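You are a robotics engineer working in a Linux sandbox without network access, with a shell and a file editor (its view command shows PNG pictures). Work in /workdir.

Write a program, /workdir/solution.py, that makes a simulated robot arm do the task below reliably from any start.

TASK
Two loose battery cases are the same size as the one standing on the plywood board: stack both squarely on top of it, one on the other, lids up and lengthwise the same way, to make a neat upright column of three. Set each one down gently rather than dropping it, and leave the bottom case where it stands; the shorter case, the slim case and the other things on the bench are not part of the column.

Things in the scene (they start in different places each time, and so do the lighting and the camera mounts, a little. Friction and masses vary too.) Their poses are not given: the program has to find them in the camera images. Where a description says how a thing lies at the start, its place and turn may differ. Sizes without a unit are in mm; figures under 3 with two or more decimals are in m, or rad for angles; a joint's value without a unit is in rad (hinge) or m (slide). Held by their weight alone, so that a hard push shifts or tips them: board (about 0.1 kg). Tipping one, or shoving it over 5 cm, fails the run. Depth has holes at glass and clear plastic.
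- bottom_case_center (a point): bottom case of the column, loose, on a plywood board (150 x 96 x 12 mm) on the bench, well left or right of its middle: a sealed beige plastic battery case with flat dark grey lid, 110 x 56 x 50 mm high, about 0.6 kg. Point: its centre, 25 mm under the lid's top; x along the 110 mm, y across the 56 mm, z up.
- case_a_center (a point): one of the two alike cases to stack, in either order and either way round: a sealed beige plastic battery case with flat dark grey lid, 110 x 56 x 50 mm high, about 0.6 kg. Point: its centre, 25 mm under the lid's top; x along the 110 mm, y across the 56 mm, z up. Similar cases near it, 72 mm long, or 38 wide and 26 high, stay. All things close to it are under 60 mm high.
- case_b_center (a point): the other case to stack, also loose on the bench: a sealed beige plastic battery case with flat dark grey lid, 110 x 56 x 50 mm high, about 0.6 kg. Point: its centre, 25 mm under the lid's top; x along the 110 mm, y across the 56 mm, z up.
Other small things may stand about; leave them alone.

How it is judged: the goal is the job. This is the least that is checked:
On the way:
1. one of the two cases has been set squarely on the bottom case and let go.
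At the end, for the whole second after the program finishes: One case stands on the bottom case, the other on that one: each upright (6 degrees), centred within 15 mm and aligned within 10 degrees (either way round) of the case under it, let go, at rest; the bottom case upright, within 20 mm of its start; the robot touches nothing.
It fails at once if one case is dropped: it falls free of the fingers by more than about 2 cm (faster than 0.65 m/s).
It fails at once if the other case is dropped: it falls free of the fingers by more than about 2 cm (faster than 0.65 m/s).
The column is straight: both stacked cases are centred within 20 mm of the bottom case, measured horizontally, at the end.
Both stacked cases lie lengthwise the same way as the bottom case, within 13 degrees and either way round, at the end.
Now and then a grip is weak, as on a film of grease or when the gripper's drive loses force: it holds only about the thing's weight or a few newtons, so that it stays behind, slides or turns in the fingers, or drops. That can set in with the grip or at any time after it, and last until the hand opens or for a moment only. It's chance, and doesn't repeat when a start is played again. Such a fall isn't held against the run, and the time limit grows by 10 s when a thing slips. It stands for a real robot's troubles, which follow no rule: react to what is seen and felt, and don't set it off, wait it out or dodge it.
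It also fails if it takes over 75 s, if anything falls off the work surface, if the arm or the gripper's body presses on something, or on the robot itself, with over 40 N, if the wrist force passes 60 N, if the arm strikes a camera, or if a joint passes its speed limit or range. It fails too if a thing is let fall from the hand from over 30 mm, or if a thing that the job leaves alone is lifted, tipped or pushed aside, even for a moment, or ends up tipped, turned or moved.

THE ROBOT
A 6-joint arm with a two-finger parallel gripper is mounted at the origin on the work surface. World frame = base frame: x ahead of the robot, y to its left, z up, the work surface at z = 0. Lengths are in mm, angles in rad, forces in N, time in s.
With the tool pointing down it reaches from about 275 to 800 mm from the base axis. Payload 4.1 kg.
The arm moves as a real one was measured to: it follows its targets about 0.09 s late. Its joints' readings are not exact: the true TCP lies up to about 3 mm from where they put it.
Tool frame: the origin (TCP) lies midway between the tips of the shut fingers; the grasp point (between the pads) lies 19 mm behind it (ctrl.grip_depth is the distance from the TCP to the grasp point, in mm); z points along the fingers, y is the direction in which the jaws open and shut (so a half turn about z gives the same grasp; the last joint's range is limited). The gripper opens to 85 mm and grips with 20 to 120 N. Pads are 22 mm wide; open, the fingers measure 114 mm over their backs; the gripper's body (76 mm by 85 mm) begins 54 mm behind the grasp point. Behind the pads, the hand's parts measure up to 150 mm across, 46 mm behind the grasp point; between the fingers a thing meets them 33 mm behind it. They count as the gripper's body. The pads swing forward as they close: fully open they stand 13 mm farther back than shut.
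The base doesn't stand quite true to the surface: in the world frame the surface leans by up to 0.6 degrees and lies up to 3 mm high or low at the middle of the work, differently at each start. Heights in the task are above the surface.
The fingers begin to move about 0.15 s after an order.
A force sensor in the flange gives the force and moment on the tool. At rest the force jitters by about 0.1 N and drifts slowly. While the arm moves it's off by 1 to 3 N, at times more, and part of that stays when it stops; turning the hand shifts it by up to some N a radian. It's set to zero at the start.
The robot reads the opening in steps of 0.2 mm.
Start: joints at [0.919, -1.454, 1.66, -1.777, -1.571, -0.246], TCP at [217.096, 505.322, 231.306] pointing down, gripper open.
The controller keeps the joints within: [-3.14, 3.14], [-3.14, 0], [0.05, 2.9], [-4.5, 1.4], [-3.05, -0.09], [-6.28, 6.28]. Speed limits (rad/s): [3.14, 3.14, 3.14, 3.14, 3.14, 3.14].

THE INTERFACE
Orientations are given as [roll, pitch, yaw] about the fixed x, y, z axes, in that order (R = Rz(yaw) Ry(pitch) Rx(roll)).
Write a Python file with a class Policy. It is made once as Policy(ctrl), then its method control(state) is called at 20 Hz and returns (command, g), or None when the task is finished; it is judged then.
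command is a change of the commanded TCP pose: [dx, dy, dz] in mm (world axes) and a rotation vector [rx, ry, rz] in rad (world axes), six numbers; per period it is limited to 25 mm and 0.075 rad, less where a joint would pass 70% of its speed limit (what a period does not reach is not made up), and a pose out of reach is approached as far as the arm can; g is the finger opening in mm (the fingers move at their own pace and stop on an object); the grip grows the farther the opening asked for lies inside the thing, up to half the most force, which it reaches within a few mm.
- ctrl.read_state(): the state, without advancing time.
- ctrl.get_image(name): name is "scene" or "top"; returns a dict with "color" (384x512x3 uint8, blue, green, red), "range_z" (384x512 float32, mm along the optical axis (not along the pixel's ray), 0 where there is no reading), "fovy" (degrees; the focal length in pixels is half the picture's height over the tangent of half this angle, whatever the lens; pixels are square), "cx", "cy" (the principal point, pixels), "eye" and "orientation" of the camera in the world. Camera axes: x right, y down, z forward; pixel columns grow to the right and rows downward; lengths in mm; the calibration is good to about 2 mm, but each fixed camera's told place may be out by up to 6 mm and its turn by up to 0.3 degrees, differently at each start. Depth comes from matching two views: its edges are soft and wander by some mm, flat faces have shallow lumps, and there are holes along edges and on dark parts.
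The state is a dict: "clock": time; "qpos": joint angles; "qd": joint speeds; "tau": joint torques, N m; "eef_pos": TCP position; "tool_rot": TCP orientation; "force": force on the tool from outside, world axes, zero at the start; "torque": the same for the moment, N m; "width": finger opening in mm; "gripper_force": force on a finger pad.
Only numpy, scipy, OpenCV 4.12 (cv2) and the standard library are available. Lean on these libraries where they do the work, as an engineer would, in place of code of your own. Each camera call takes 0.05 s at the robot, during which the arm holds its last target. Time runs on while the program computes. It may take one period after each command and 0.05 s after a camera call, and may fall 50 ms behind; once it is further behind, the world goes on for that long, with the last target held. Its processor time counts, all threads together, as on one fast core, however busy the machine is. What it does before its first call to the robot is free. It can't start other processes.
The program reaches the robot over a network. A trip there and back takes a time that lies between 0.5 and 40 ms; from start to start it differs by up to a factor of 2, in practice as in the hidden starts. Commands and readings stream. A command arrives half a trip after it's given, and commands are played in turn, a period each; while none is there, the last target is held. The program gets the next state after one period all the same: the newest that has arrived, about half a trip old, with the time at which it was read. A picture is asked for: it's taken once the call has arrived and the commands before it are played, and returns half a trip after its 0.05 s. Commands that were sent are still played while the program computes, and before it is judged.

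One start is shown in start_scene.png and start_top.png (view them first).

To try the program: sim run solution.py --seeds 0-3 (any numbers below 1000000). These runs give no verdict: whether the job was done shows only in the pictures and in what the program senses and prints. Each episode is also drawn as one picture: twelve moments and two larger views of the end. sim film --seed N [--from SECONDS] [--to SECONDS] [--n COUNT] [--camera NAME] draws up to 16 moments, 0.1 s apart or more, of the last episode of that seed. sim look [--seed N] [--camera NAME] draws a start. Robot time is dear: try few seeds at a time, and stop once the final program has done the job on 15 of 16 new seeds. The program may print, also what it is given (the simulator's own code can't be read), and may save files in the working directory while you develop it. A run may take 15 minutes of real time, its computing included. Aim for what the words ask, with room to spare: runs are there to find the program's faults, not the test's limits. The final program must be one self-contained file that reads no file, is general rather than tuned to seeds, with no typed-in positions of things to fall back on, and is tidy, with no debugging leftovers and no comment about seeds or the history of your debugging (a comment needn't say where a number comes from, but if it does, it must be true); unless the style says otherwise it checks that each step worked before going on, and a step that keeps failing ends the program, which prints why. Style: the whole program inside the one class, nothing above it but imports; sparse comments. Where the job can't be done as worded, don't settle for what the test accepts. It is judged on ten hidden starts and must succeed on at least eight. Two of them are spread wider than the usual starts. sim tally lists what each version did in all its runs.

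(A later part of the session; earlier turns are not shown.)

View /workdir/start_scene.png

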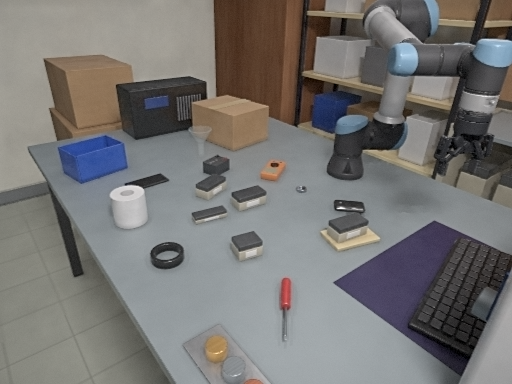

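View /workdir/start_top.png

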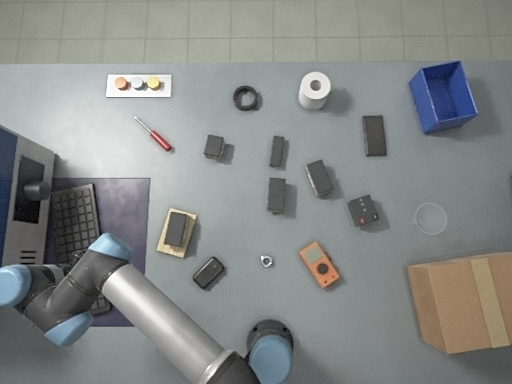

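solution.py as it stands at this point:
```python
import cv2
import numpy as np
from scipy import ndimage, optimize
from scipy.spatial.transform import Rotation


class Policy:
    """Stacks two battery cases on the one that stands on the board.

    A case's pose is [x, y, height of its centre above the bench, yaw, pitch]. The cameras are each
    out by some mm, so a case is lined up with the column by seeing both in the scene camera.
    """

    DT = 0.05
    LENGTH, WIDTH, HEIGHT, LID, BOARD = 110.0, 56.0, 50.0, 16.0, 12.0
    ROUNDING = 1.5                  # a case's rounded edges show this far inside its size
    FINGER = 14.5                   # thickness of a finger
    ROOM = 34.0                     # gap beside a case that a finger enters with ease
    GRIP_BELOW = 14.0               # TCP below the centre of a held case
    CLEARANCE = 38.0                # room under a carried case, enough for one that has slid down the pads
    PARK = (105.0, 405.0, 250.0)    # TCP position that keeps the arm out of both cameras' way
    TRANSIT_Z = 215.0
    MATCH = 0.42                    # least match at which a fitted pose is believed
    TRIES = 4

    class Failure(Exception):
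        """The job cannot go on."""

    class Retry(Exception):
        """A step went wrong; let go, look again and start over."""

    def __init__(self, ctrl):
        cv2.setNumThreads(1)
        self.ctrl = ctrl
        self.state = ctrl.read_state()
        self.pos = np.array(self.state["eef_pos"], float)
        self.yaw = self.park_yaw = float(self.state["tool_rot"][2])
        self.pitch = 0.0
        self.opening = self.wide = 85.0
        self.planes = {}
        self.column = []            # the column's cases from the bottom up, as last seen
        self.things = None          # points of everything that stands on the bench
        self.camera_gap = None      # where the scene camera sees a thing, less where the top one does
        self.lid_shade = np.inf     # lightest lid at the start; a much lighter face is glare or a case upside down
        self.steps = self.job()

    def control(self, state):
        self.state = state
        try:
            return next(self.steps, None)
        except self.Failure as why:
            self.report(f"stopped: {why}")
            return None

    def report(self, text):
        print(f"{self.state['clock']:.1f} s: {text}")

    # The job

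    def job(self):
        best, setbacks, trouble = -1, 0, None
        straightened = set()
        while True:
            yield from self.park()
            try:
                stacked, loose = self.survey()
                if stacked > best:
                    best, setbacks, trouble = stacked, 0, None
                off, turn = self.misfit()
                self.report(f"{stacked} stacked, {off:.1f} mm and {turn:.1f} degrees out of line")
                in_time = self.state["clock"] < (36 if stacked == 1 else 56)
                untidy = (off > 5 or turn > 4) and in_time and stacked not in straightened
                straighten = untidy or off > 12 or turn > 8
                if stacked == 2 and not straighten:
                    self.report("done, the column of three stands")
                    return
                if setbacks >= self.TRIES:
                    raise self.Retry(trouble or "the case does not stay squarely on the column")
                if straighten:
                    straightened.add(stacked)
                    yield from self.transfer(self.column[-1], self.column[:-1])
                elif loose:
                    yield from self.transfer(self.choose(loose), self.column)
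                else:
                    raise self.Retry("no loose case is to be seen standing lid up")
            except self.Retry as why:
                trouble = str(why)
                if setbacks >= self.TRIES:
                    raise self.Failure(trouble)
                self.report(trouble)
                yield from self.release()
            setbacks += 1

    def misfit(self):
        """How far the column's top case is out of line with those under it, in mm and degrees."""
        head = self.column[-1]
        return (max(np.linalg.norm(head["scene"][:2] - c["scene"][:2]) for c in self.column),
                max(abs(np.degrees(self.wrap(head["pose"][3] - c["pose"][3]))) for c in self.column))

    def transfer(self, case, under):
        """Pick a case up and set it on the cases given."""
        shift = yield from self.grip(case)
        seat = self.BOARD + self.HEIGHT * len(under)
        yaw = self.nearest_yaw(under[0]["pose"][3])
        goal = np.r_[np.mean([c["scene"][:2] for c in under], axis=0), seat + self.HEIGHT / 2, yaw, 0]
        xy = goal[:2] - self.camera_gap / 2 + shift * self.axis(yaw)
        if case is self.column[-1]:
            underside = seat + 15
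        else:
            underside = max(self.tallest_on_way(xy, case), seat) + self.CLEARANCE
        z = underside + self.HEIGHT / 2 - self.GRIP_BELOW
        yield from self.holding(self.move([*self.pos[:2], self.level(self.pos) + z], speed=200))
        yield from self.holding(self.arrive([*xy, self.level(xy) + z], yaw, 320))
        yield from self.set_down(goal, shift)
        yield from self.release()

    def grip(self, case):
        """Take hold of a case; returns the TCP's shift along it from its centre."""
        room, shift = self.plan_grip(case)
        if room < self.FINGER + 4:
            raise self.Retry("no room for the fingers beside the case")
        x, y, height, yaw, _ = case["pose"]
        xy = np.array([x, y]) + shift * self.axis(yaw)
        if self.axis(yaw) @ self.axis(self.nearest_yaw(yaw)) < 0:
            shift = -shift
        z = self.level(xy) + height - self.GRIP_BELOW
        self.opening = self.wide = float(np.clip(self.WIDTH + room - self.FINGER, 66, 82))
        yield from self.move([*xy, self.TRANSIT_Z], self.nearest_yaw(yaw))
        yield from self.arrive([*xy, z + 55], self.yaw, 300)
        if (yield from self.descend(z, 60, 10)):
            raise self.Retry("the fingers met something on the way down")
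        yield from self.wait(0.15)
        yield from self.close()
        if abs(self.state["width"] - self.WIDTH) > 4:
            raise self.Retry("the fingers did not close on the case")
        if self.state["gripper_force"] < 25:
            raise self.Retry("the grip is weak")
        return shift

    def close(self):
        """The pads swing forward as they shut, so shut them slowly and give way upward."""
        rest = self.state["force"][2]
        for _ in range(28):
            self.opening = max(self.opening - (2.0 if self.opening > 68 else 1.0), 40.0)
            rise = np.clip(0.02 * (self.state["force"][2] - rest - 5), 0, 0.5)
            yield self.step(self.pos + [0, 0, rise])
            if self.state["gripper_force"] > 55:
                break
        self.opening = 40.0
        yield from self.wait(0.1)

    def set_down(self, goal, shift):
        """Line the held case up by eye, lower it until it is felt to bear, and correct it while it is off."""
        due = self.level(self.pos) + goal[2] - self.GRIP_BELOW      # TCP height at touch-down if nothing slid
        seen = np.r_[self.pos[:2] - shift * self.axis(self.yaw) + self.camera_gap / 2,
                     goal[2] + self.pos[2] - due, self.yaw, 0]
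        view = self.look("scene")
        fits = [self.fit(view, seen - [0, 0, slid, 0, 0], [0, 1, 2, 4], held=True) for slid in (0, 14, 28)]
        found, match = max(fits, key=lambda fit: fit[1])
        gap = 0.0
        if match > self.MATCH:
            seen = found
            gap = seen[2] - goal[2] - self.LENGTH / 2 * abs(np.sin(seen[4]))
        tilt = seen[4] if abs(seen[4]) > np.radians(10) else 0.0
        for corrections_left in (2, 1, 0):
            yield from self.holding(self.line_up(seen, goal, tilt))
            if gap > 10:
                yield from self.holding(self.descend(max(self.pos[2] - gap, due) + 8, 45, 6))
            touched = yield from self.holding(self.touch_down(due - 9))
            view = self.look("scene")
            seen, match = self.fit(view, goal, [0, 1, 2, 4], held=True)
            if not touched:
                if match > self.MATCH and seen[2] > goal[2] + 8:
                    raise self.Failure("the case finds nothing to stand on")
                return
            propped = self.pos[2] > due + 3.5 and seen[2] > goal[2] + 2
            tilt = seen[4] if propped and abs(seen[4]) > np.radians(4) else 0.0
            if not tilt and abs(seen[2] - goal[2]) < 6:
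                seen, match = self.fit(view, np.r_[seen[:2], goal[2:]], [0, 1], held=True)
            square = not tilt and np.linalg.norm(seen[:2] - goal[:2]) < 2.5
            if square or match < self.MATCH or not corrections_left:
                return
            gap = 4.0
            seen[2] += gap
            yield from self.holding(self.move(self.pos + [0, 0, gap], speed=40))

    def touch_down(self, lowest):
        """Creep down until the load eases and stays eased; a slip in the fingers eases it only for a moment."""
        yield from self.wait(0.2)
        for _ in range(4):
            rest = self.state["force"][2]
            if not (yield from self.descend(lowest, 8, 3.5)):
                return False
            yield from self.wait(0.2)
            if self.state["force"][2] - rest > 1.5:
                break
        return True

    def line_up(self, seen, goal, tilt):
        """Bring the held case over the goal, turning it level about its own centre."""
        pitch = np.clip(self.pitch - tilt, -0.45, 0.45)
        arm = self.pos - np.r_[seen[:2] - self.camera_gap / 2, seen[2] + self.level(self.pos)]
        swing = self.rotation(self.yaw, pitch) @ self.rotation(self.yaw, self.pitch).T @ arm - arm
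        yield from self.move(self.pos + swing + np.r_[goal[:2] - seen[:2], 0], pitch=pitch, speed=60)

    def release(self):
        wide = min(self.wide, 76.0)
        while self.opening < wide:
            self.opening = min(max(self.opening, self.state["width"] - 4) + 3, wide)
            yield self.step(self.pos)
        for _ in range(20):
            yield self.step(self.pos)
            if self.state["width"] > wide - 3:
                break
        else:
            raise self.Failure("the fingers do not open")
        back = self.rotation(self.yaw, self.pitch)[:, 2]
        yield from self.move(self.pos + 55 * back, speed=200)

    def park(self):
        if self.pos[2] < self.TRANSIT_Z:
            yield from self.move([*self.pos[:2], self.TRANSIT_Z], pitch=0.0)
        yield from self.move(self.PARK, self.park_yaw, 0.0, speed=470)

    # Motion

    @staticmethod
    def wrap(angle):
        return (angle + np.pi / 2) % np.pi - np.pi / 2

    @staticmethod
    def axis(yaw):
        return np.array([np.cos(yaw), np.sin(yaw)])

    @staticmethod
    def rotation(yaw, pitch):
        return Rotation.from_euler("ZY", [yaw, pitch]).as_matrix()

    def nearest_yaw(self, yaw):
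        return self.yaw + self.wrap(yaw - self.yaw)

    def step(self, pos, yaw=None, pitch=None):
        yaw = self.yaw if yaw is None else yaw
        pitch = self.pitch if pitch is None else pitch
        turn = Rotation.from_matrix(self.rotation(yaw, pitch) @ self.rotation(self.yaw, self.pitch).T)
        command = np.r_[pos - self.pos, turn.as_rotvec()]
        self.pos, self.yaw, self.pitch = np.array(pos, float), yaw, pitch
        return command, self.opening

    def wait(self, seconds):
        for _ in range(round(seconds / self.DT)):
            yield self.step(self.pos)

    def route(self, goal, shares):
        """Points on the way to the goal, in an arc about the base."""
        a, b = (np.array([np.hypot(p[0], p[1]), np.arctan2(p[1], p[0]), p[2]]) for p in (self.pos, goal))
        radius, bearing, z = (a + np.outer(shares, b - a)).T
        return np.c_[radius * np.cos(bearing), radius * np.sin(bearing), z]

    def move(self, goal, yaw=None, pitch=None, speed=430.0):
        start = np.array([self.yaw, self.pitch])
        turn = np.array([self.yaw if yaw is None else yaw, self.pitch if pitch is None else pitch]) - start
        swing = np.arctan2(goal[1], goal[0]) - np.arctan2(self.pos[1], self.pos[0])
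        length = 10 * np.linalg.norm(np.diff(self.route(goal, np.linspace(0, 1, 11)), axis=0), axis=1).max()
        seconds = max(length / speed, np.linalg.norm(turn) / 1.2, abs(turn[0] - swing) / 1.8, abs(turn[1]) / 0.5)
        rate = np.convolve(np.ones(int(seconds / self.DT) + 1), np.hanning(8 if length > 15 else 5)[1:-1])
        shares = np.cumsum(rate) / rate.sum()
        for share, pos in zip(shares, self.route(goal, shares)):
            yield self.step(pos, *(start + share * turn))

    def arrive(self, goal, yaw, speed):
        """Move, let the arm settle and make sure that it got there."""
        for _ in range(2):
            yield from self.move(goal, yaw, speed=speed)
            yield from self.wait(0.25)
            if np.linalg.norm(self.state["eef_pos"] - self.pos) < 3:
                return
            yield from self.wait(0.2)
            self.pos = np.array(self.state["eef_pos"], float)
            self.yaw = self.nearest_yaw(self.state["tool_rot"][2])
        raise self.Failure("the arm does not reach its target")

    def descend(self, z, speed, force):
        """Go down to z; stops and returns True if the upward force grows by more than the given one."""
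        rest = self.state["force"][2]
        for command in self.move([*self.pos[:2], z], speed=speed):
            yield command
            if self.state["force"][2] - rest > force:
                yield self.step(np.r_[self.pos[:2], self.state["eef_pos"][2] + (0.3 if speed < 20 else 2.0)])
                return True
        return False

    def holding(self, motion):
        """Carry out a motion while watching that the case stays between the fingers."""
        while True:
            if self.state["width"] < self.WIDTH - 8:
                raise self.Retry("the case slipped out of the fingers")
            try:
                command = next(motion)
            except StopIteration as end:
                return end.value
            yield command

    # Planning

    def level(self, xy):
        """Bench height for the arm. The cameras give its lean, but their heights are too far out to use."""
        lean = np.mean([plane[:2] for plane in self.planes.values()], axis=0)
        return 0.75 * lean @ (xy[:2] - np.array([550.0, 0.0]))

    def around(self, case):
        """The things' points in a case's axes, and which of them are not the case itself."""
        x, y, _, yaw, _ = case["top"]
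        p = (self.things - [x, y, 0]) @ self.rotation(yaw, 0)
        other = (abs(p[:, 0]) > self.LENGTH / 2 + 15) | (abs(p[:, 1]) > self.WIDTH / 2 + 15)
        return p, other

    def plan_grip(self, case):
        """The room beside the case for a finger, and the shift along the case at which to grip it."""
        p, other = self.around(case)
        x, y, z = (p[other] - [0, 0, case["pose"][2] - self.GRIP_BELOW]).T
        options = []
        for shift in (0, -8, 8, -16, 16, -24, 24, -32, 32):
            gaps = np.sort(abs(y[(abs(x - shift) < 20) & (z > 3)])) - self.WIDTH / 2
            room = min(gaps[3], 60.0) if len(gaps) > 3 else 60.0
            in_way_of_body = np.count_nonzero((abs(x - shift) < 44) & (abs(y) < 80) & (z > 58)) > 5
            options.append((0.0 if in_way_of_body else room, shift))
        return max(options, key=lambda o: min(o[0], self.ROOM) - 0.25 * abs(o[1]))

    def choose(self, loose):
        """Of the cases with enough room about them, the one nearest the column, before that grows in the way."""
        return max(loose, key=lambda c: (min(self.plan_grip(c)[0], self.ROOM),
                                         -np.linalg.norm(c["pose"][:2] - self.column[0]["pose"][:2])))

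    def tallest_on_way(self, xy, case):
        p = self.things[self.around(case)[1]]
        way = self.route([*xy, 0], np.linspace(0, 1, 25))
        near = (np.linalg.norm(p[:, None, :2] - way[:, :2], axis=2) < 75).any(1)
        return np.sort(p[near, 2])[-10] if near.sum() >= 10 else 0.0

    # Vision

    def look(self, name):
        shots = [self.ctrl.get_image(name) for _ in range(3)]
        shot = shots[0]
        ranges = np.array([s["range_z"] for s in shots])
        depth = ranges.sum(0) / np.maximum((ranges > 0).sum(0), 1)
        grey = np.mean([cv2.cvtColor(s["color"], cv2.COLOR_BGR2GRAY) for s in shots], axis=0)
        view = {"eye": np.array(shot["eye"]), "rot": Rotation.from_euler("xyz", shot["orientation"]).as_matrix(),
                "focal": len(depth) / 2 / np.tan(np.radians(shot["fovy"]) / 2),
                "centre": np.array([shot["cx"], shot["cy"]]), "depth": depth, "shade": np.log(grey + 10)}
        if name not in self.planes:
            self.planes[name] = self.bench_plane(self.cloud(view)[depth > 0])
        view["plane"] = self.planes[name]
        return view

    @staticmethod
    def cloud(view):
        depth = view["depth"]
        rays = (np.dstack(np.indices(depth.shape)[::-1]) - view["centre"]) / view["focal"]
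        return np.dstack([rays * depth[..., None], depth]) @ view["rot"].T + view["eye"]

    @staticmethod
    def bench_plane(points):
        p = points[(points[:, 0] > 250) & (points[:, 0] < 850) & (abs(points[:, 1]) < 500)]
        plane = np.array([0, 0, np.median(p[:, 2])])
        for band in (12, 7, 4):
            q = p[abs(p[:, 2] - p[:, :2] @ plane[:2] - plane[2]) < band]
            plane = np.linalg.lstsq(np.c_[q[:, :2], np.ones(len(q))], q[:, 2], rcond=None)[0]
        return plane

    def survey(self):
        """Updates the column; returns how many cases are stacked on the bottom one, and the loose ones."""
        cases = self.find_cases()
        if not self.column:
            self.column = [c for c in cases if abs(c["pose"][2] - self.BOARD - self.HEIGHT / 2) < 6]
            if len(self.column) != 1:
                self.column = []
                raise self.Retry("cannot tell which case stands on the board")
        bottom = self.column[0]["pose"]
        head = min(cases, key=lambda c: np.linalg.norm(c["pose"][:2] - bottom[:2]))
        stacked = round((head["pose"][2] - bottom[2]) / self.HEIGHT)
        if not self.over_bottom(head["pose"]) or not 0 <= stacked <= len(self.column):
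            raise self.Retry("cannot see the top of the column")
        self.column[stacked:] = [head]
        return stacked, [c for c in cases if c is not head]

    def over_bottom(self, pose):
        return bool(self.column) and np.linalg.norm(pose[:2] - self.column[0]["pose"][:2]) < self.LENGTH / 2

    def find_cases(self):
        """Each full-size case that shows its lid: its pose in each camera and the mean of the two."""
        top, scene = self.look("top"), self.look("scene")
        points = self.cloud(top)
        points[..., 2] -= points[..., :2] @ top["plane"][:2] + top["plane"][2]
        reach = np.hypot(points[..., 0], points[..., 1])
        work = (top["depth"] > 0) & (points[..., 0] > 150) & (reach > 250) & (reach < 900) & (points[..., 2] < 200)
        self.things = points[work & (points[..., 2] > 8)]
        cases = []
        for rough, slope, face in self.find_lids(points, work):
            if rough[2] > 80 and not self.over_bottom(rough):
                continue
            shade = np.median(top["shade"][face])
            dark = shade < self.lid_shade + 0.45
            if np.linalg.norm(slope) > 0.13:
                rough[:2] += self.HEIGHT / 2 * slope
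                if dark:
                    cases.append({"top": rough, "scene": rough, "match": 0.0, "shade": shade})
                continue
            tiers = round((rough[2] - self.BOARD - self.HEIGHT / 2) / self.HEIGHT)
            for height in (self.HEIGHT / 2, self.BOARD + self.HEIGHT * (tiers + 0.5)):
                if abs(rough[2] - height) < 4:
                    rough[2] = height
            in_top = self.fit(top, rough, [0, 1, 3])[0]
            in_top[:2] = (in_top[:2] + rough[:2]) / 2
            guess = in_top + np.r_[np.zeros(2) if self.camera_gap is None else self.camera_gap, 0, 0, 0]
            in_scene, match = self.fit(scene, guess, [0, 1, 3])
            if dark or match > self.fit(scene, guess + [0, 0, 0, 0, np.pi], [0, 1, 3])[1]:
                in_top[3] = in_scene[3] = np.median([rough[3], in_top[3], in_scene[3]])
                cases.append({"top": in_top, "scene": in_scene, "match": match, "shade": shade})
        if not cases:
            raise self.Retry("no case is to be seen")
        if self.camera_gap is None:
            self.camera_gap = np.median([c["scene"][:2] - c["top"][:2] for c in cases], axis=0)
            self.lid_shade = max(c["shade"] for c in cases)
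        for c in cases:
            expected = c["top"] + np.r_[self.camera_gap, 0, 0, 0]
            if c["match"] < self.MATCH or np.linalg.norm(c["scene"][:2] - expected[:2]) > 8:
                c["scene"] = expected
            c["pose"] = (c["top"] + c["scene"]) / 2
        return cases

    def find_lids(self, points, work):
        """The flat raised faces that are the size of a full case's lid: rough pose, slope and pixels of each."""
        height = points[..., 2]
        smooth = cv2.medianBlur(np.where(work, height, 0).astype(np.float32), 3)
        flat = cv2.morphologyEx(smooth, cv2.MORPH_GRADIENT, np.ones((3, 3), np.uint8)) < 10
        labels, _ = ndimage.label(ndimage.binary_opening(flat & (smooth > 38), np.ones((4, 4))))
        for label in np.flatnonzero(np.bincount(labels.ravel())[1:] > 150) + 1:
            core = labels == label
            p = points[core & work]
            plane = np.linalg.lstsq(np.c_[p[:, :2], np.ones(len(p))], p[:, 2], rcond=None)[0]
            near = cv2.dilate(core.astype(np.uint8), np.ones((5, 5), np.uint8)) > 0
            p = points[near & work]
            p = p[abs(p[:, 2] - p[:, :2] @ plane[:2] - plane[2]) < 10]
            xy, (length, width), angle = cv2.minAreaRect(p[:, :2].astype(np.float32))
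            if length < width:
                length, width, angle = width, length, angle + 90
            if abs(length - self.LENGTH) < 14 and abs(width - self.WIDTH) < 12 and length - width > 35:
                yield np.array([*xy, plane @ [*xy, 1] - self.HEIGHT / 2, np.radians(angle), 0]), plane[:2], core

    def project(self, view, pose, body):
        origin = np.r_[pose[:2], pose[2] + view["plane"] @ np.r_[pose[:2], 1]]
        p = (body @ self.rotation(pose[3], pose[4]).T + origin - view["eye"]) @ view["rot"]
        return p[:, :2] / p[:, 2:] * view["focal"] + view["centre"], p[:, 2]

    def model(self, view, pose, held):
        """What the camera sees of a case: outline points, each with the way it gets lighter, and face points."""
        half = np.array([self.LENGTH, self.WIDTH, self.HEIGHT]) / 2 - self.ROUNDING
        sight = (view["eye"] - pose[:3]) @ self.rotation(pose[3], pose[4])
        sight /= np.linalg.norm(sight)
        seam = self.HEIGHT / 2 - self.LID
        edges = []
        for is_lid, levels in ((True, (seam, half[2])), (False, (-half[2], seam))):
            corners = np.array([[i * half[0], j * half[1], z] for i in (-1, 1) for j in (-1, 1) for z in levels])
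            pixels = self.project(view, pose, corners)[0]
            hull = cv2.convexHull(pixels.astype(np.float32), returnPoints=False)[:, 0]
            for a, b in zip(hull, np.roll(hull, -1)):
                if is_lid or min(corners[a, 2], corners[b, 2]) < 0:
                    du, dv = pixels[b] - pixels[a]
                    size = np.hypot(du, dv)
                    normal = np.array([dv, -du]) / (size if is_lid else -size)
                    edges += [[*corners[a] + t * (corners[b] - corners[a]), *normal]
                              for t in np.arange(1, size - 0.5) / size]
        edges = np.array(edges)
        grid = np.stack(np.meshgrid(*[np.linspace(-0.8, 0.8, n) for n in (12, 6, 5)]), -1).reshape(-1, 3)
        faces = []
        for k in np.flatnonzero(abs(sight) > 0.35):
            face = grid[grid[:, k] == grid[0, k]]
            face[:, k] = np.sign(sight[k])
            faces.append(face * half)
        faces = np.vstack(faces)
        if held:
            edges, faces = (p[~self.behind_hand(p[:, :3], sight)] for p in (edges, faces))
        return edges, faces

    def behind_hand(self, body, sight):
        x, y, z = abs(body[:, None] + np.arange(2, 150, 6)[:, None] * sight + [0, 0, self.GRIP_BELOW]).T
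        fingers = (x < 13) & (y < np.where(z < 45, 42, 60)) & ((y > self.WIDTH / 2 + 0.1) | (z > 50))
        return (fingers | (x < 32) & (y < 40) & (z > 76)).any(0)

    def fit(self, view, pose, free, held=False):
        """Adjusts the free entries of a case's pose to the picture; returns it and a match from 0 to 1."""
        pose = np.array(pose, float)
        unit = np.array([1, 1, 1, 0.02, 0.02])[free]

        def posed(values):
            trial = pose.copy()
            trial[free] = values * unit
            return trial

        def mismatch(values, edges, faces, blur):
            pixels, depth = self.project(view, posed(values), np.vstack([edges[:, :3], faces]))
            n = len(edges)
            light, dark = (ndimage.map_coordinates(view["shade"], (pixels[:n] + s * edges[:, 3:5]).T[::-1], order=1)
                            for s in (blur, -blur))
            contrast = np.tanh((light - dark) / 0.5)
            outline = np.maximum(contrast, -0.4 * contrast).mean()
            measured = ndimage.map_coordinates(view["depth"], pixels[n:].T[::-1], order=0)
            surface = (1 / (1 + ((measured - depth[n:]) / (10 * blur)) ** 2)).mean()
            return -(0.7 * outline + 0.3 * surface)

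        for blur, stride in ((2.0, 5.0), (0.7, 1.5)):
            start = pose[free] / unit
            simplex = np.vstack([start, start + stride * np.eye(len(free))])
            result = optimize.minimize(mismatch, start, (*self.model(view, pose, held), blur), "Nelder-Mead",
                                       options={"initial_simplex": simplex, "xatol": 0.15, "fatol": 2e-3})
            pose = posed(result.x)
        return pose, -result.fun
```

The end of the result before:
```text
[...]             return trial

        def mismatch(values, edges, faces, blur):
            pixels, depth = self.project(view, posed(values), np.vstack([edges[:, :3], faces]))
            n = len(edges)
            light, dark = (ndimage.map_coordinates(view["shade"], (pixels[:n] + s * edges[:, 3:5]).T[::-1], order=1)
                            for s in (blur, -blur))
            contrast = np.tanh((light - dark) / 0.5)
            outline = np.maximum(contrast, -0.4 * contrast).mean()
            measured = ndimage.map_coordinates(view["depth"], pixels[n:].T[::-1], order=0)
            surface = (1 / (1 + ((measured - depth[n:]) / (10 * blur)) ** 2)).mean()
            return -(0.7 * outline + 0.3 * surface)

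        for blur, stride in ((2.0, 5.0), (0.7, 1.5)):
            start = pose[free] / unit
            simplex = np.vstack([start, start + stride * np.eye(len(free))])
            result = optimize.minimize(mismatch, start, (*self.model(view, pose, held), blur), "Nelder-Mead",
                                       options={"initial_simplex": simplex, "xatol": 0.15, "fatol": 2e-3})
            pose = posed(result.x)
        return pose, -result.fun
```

```bash
cd /workdir; python3 - <<'E'
s=open('solution.py').read()
s=s.replace("if match > self.MATCH and seen[2] > goal[2] + 8:","if self.state[\"gripper_force\"] > 25 and match > self.MATCH and seen[2] < goal[2] - 6:")
s=s.replace("                            for s in (blur, -blur))","                           for s in (blur, -blur))")
open('solution.py','w').write(s)
E
sim run solution.py --seeds 100-107 | tee f1.txt
```

```text
seed 100: ran (45.15 s, 0.05 s of it while the program computed)
  peaks (forces smoothed over 0.04 s; joint_speed as a share of its limit): {'wrist_N': 8.1, 'joint_speed': 0.49}
  printed:
    0.6 s: 0 stacked, 0.0 mm and 0.0 degrees out of line
    15.6 s: 1 stacked, 0.7 mm and 0.6 degrees out of line
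    22.9 s: the case slipped out of the fingers
    27.1 s: 1 stacked, 0.9 mm and 0.4 degrees out of line
    43.4 s: 2 stacked, 0.7 mm and 1.2 degrees out of line
    43.4 s: done, the column of three stands
seed 101: ran (36.32 s, 0.07 s of it while the program computed)
  peaks (forces smoothed over 0.04 s; joint_speed as a share of its limit): {'wrist_N': 8.32, 'joint_speed': 0.45}
  printed:
    0.6 s: 0 stacked, 0.0 mm and 0.0 degrees out of line
    17.4 s: 1 stacked, 1.3 mm and 0.6 degrees out of line
    34.5 s: 2 stacked, 1.5 mm and 0.6 degrees out of line
    34.5 s: done, the column of three stands
seed 102: ran (31.59 s, 0.08 s of it while the program computed)
  peaks (forces smoothed over 0.04 s; joint_speed as a share of its limit): {'wrist_N': 9.52, 'joint_speed': 0.5}
  printed:
    0.6 s: 0 stacked, 0.0 mm and 0.0 degrees out of line
    14.9 s: 1 stacked, 1.0 mm and 0.0 degrees out of line
    29.9 s: 2 stacked, 1.8 mm and 0.4 degrees out of line
    29.9 s: done, the column of three stands
seed 103: ran (35.07 s, 0.07 s of it while the program computed)
  peaks (forces smoothed over 0.04 s; joint_speed as a share of its limit): {'wrist_N': 9.37, 'joint_speed': 0.3}
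  printed:
    0.6 s: 0 stacked, 0.0 mm and 0.0 degrees out of line
    16.8 s: 1 stacked, 0.3 mm and 0.0 degrees out of line
    33.3 s: 2 stacked, 2.5 mm and 0.2 degrees out of line
    33.3 s: done, the column of three stands
seed 104: ran (32.33 s)
  peaks (forces smoothed over 0.04 s; joint_speed as a share of its limit): {'wrist_N': 9.01, 'joint_speed': 0.43}
  printed:
    0.6 s: 0 stacked, 0.0 mm and 0.0 degrees out of line
    15.1 s: 1 stacked, 0.9 mm and 0.5 degrees out of line
    30.6 s: 2 stacked, 1.1 mm and 0.6 degrees out of line
    30.6 s: done, the column of three stands
seed 105: ran (36.28 s, 0.11 s of it while the program computed)
  peaks (forces smoothed over 0.04 s; joint_speed as a share of its limit): {'wrist_N': 7.72, 'joint_speed': 0.3}
  printed:
    0.6 s: 0 stacked, 0.0 mm and 0.0 degrees out of line
    17.9 s: 1 stacked, 0.3 mm and 0.6 degrees out of line
    34.5 s: 2 stacked, 0.5 mm and 0.9 degrees out of line
    34.5 s: done, the column of three stands
seed 106: ran (33.59 s, 0.07 s of it while the program computed)
  peaks (forces smoothed over 0.04 s; joint_speed as a share of its limit): {'wrist_N': 9.53, 'joint_speed': 0.46}
  printed:
    0.6 s: 0 stacked, 0.0 mm and 0.0 degrees out of line
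    14.9 s: 1 stacked, 1.0 mm and 0.6 degrees out of line
    31.8 s: 2 stacked, 0.7 mm and 0.4 degrees out of line
    31.8 s: done, the column of three stands
seed 107: ran (31.87 s, 0.08 s of it while the program computed)
  peaks (forces smoothed over 0.04 s; joint_speed as a share of its limit): {'wrist_N': 9.03, 'joint_speed': 0.48}
  printed:
    0.6 s: 0 stacked, 0.0 mm and 0.0 degrees out of line
    14.6 s: 1 stacked, 1.2 mm and 0.7 degrees out of line
    30.1 s: 2 stacked, 1.7 mm and 0.8 degrees out of line
    30.1 s: done, the column of three stands
seed 100 drawn, picture: /workdir/pics/film_36_100.png
seed 101 drawn, picture: /workdir/pics/film_36_101.png
seed 102 drawn, picture: /workdir/pics/film_36_102.png
seed 103 drawn, picture: /workdir/pics/film_36_103.png
seed 104 drawn, picture: /workdir/pics/film_36_104.png
seed 105 drawn, picture: /workdir/pics/film_36_105.png
seed 106 drawn, picture: /workdir/pics/film_36_106.png
seed 107 drawn, picture: /workdir/pics/film_36_107.png
8 run
```

```bash
cd /workdir; sim run solution.py --seeds 108-115 | tee f2.txt | grep -v drawn; for s in $(seq 100 115); do sim look --seed $s --camera top; done | tail -2; ls pics | tail -40; sim tally
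```

```text
seed 108: ran (32.61 s, 0.07 s of it while the program computed)
  peaks (forces smoothed over 0.04 s; joint_speed as a share of its limit): {'wrist_N': 12.06, 'joint_speed': 0.46}
  printed:
    0.6 s: 0 stacked, 0.0 mm and 0.0 degrees out of line
    15.5 s: 1 stacked, 0.4 mm and 0.1 degrees out of line
    30.9 s: 2 stacked, 1.9 mm and 0.9 degrees out of line
    30.9 s: done, the column of three stands
seed 109: ran (39.63 s, 0.07 s of it while the program computed)
  peaks (forces smoothed over 0.04 s; joint_speed as a share of its limit): {'wrist_N': 10.79, 'joint_speed': 0.37}
  printed:
    0.6 s: 0 stacked, 0.0 mm and 0.0 degrees out of line
    18.9 s: 1 stacked, 0.8 mm and 1.0 degrees out of line
    37.9 s: 2 stacked, 1.2 mm and 0.8 degrees out of line
    37.9 s: done, the column of three stands
seed 110: ran (38.75 s, 0.05 s of it while the program computed)
  peaks (forces smoothed over 0.04 s; joint_speed as a share of its limit): {'wrist_N': 9.39, 'joint_speed': 0.3}
  printed:
    0.6 s: 0 stacked, 0.0 mm and 0.0 degrees out of line
    19.4 s: 1 stacked, 0.9 mm and 0.9 degrees out of line
    37.0 s: 2 stacked, 0.5 mm and 0.5 degrees out of line
    37.0 s: done, the column of three stands
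seed 111: ran (35.27 s, 0.05 s of it while the program computed)
  peaks (forces smoothed over 0.04 s; joint_speed as a share of its limit): {'wrist_N': 6.93, 'joint_speed': 0.41}
  printed:
    0.6 s: 0 stacked, 0.0 mm and 0.0 degrees out of line
    16.5 s: 1 stacked, 1.3 mm and 1.4 degrees out of line
    33.5 s: 2 stacked, 1.4 mm and 0.9 degrees out of line
    33.5 s: done, the column of three stands
seed 112: ran (33.43 s, 0.07 s of it while the program computed)
  peaks (forces smoothed over 0.04 s; joint_speed as a share of its limit): {'wrist_N': 8.89, 'joint_speed': 0.55}
  printed:
    0.6 s: 0 stacked, 0.0 mm and 0.0 degrees out of line
    15.6 s: 1 stacked, 0.9 mm and 0.0 degrees out of line
    31.7 s: 2 stacked, 1.3 mm and 0.9 degrees out of line
    31.7 s: done, the column of three stands
seed 113: ran (48.64 s, 0.12 s of it while the program computed)
  peaks (forces smoothed over 0.04 s; joint_speed as a share of its limit): {'wrist_N': 10.4, 'joint_speed': 0.33}
  printed:
    0.6 s: 0 stacked, 0.0 mm and 0.0 degrees out of line
    7.2 s: the case slipped out of the fingers
    10.7 s: 0 stacked, 0.0 mm and 0.0 degrees out of line
    29.9 s: 1 stacked, 4.5 mm and 0.9 degrees out of line
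    46.8 s: 2 stacked, 3.2 mm and 1.9 degrees out of line
    46.8 s: done, the column of three stands
seed 114: ran (34.82 s, 0.07 s of it while the program computed)
  peaks (forces smoothed over 0.04 s; joint_speed as a share of its limit): {'wrist_N': 8.62, 'joint_speed': 0.56}
  printed:
    0.6 s: 0 stacked, 0.0 mm and 0.0 degrees out of line
    17.0 s: 1 stacked, 0.6 mm and 0.2 degrees out of line
    33.1 s: 2 stacked, 0.8 mm and 0.5 degrees out of line
    33.1 s: done, the column of three stands
seed 115: ran (34.63 s, 0.07 s of it while the program computed)
  peaks (forces smoothed over 0.04 s; joint_speed as a share of its limit): {'wrist_N': 8.5, 'joint_speed': 0.3}
  printed:
    0.6 s: 0 stacked, 0.0 mm and 0.0 degrees out of line
    16.6 s: 1 stacked, 0.6 mm and 0.2 degrees out of line
    32.9 s: 2 stacked, 0.5 mm and 0.3 degrees out of line
    32.9 s: done, the column of three stands
8 run
picture: /workdir/pics/look_15.png
picture: /workdir/pics/look_16.png
film_24_16.png
film_24_17.png
film_26_20.png
film_26_21.png
film_28_22.png
film_28_23.png
film_36_100.png
film_36_101.png
film_36_102.png
film_36_103.png
film_36_104.png
film_36_105.png
film_36_106.png
film_36_107.png
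film_44_108.png
film_44_109.png
film_44_110.png
film_44_111.png
film_44_112.png
film_44_113.png
film_44_114.png
film_44_115.png
film_8_0.png
film_8_1.png
look_1.png
look_10.png
look_11.png
look_12.png
look_13.png
look_14.png
look_15.png
look_16.png
look_2.png
look_3.png
look_4.png
look_5.png
look_6.png
look_7.png
look_8.png
look_9.png
version 1, cap.py: 6 runs, on seeds 0-5; peak wrist force 0 N, highest fall 0 mm, largest shift of a thing to be left alone 0 mm
version 2, dev.py: 2 runs, on seeds 0-1; peak wrist force 27 N, highest fall 0 mm, largest shift of a thing to be left alone 0 mm
version 3, dev.py: 4 runs, on seeds 1-4; peak wrist force 19 N, highest fall 2 mm, largest shift of a thing to be left alone 2 mm
version 4, dev.py: 4 runs, on seeds 2-5; peak wrist force 10 N, highest fall 0 mm, largest shift of a thing to be left alone 0 mm
version 5, dev.py: 8 runs, on seeds 10-17; peak wrist force 11 N, highest fall 0 mm, largest shift of a thing to be left alone 0 mm
version 6, devA.py: 2 runs, on seeds 20-21; peak wrist force 10 N, highest fall 0 mm, largest shift of a thing to be left alone 0 mm
version 7, devB.py: 2 runs, on seeds 22-23; peak wrist force 10 N, highest fall 107 mm, largest shift of a thing to be left alone 1 mm
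version 8, solution.py as it stands: 16 runs, on seeds 100-115; peak wrist force 12 N, highest fall 0 mm, largest shift of a thing to be left alone 0 mm
```

```bash
cd /workdir; python3 - <<'E'
import cv2,glob,numpy as np
T=[cv2.imread(glob.glob(f'pics/film_*_{s}.png')[0])[675+120:675+370,600+100:600+500] for s in range(100,116)]
T=[cv2.putText(cv2.resize(t,None,fx=1.25,fy=1.25,interpolation=cv2.INTER_CUBIC),str(100+i),(5,20),0,.7,(0,255,255),2) for i,t in enumerate(T)]
cv2.imwrite('a.png',np.vstack([np.hstack(T[i:i+4]) for i in range(0,16,4)]))
E
grep -nE "debug|seed|open\(|pickle" solution.py; head -7 solution.py
```

View /workdir/a.png

```text
import cv2
import numpy as np
from scipy import ndimage, optimize
from scipy.spatial.transform import Rotation


class Policy:
```

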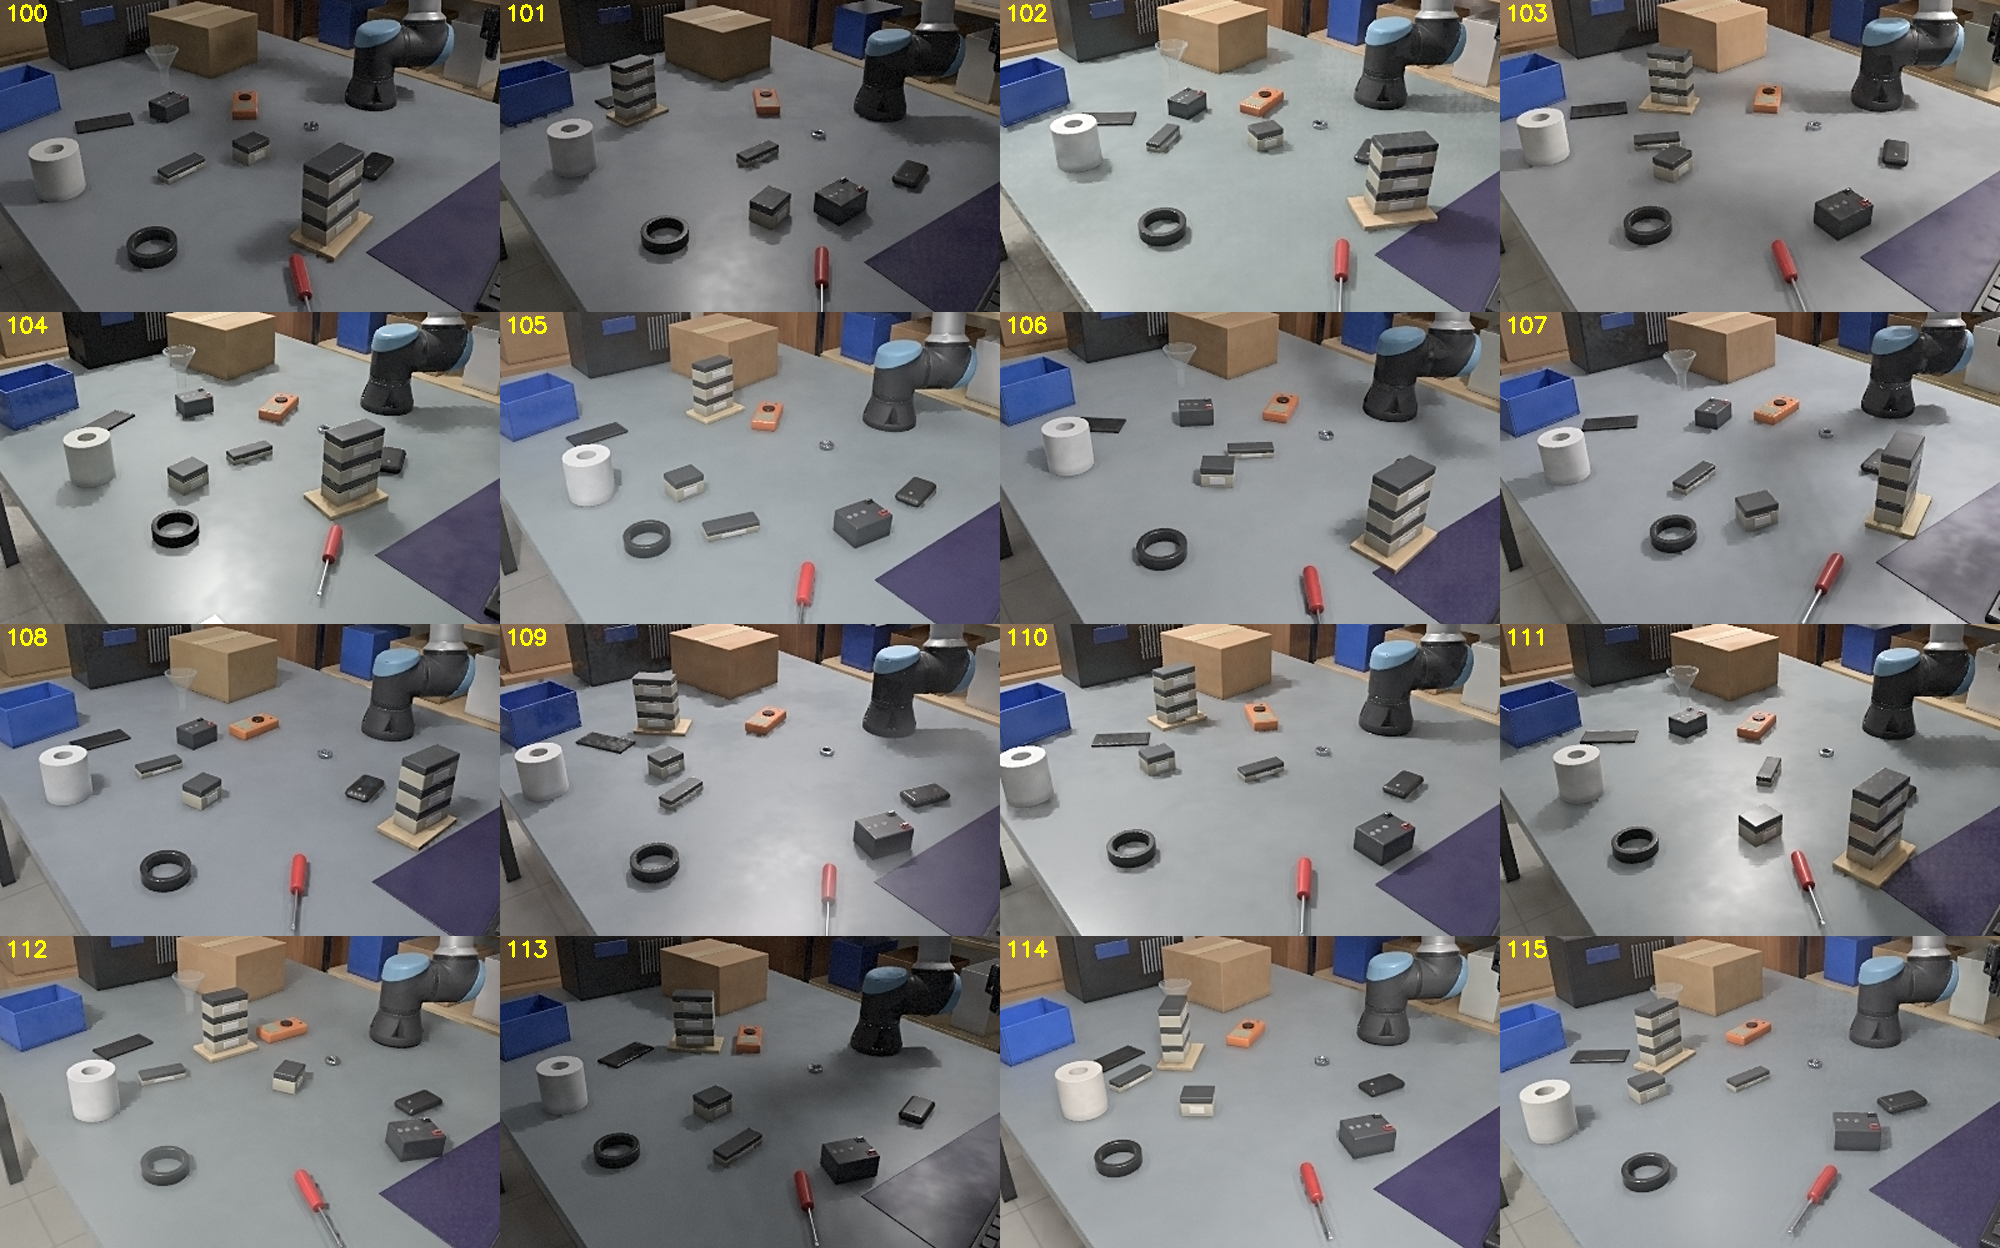

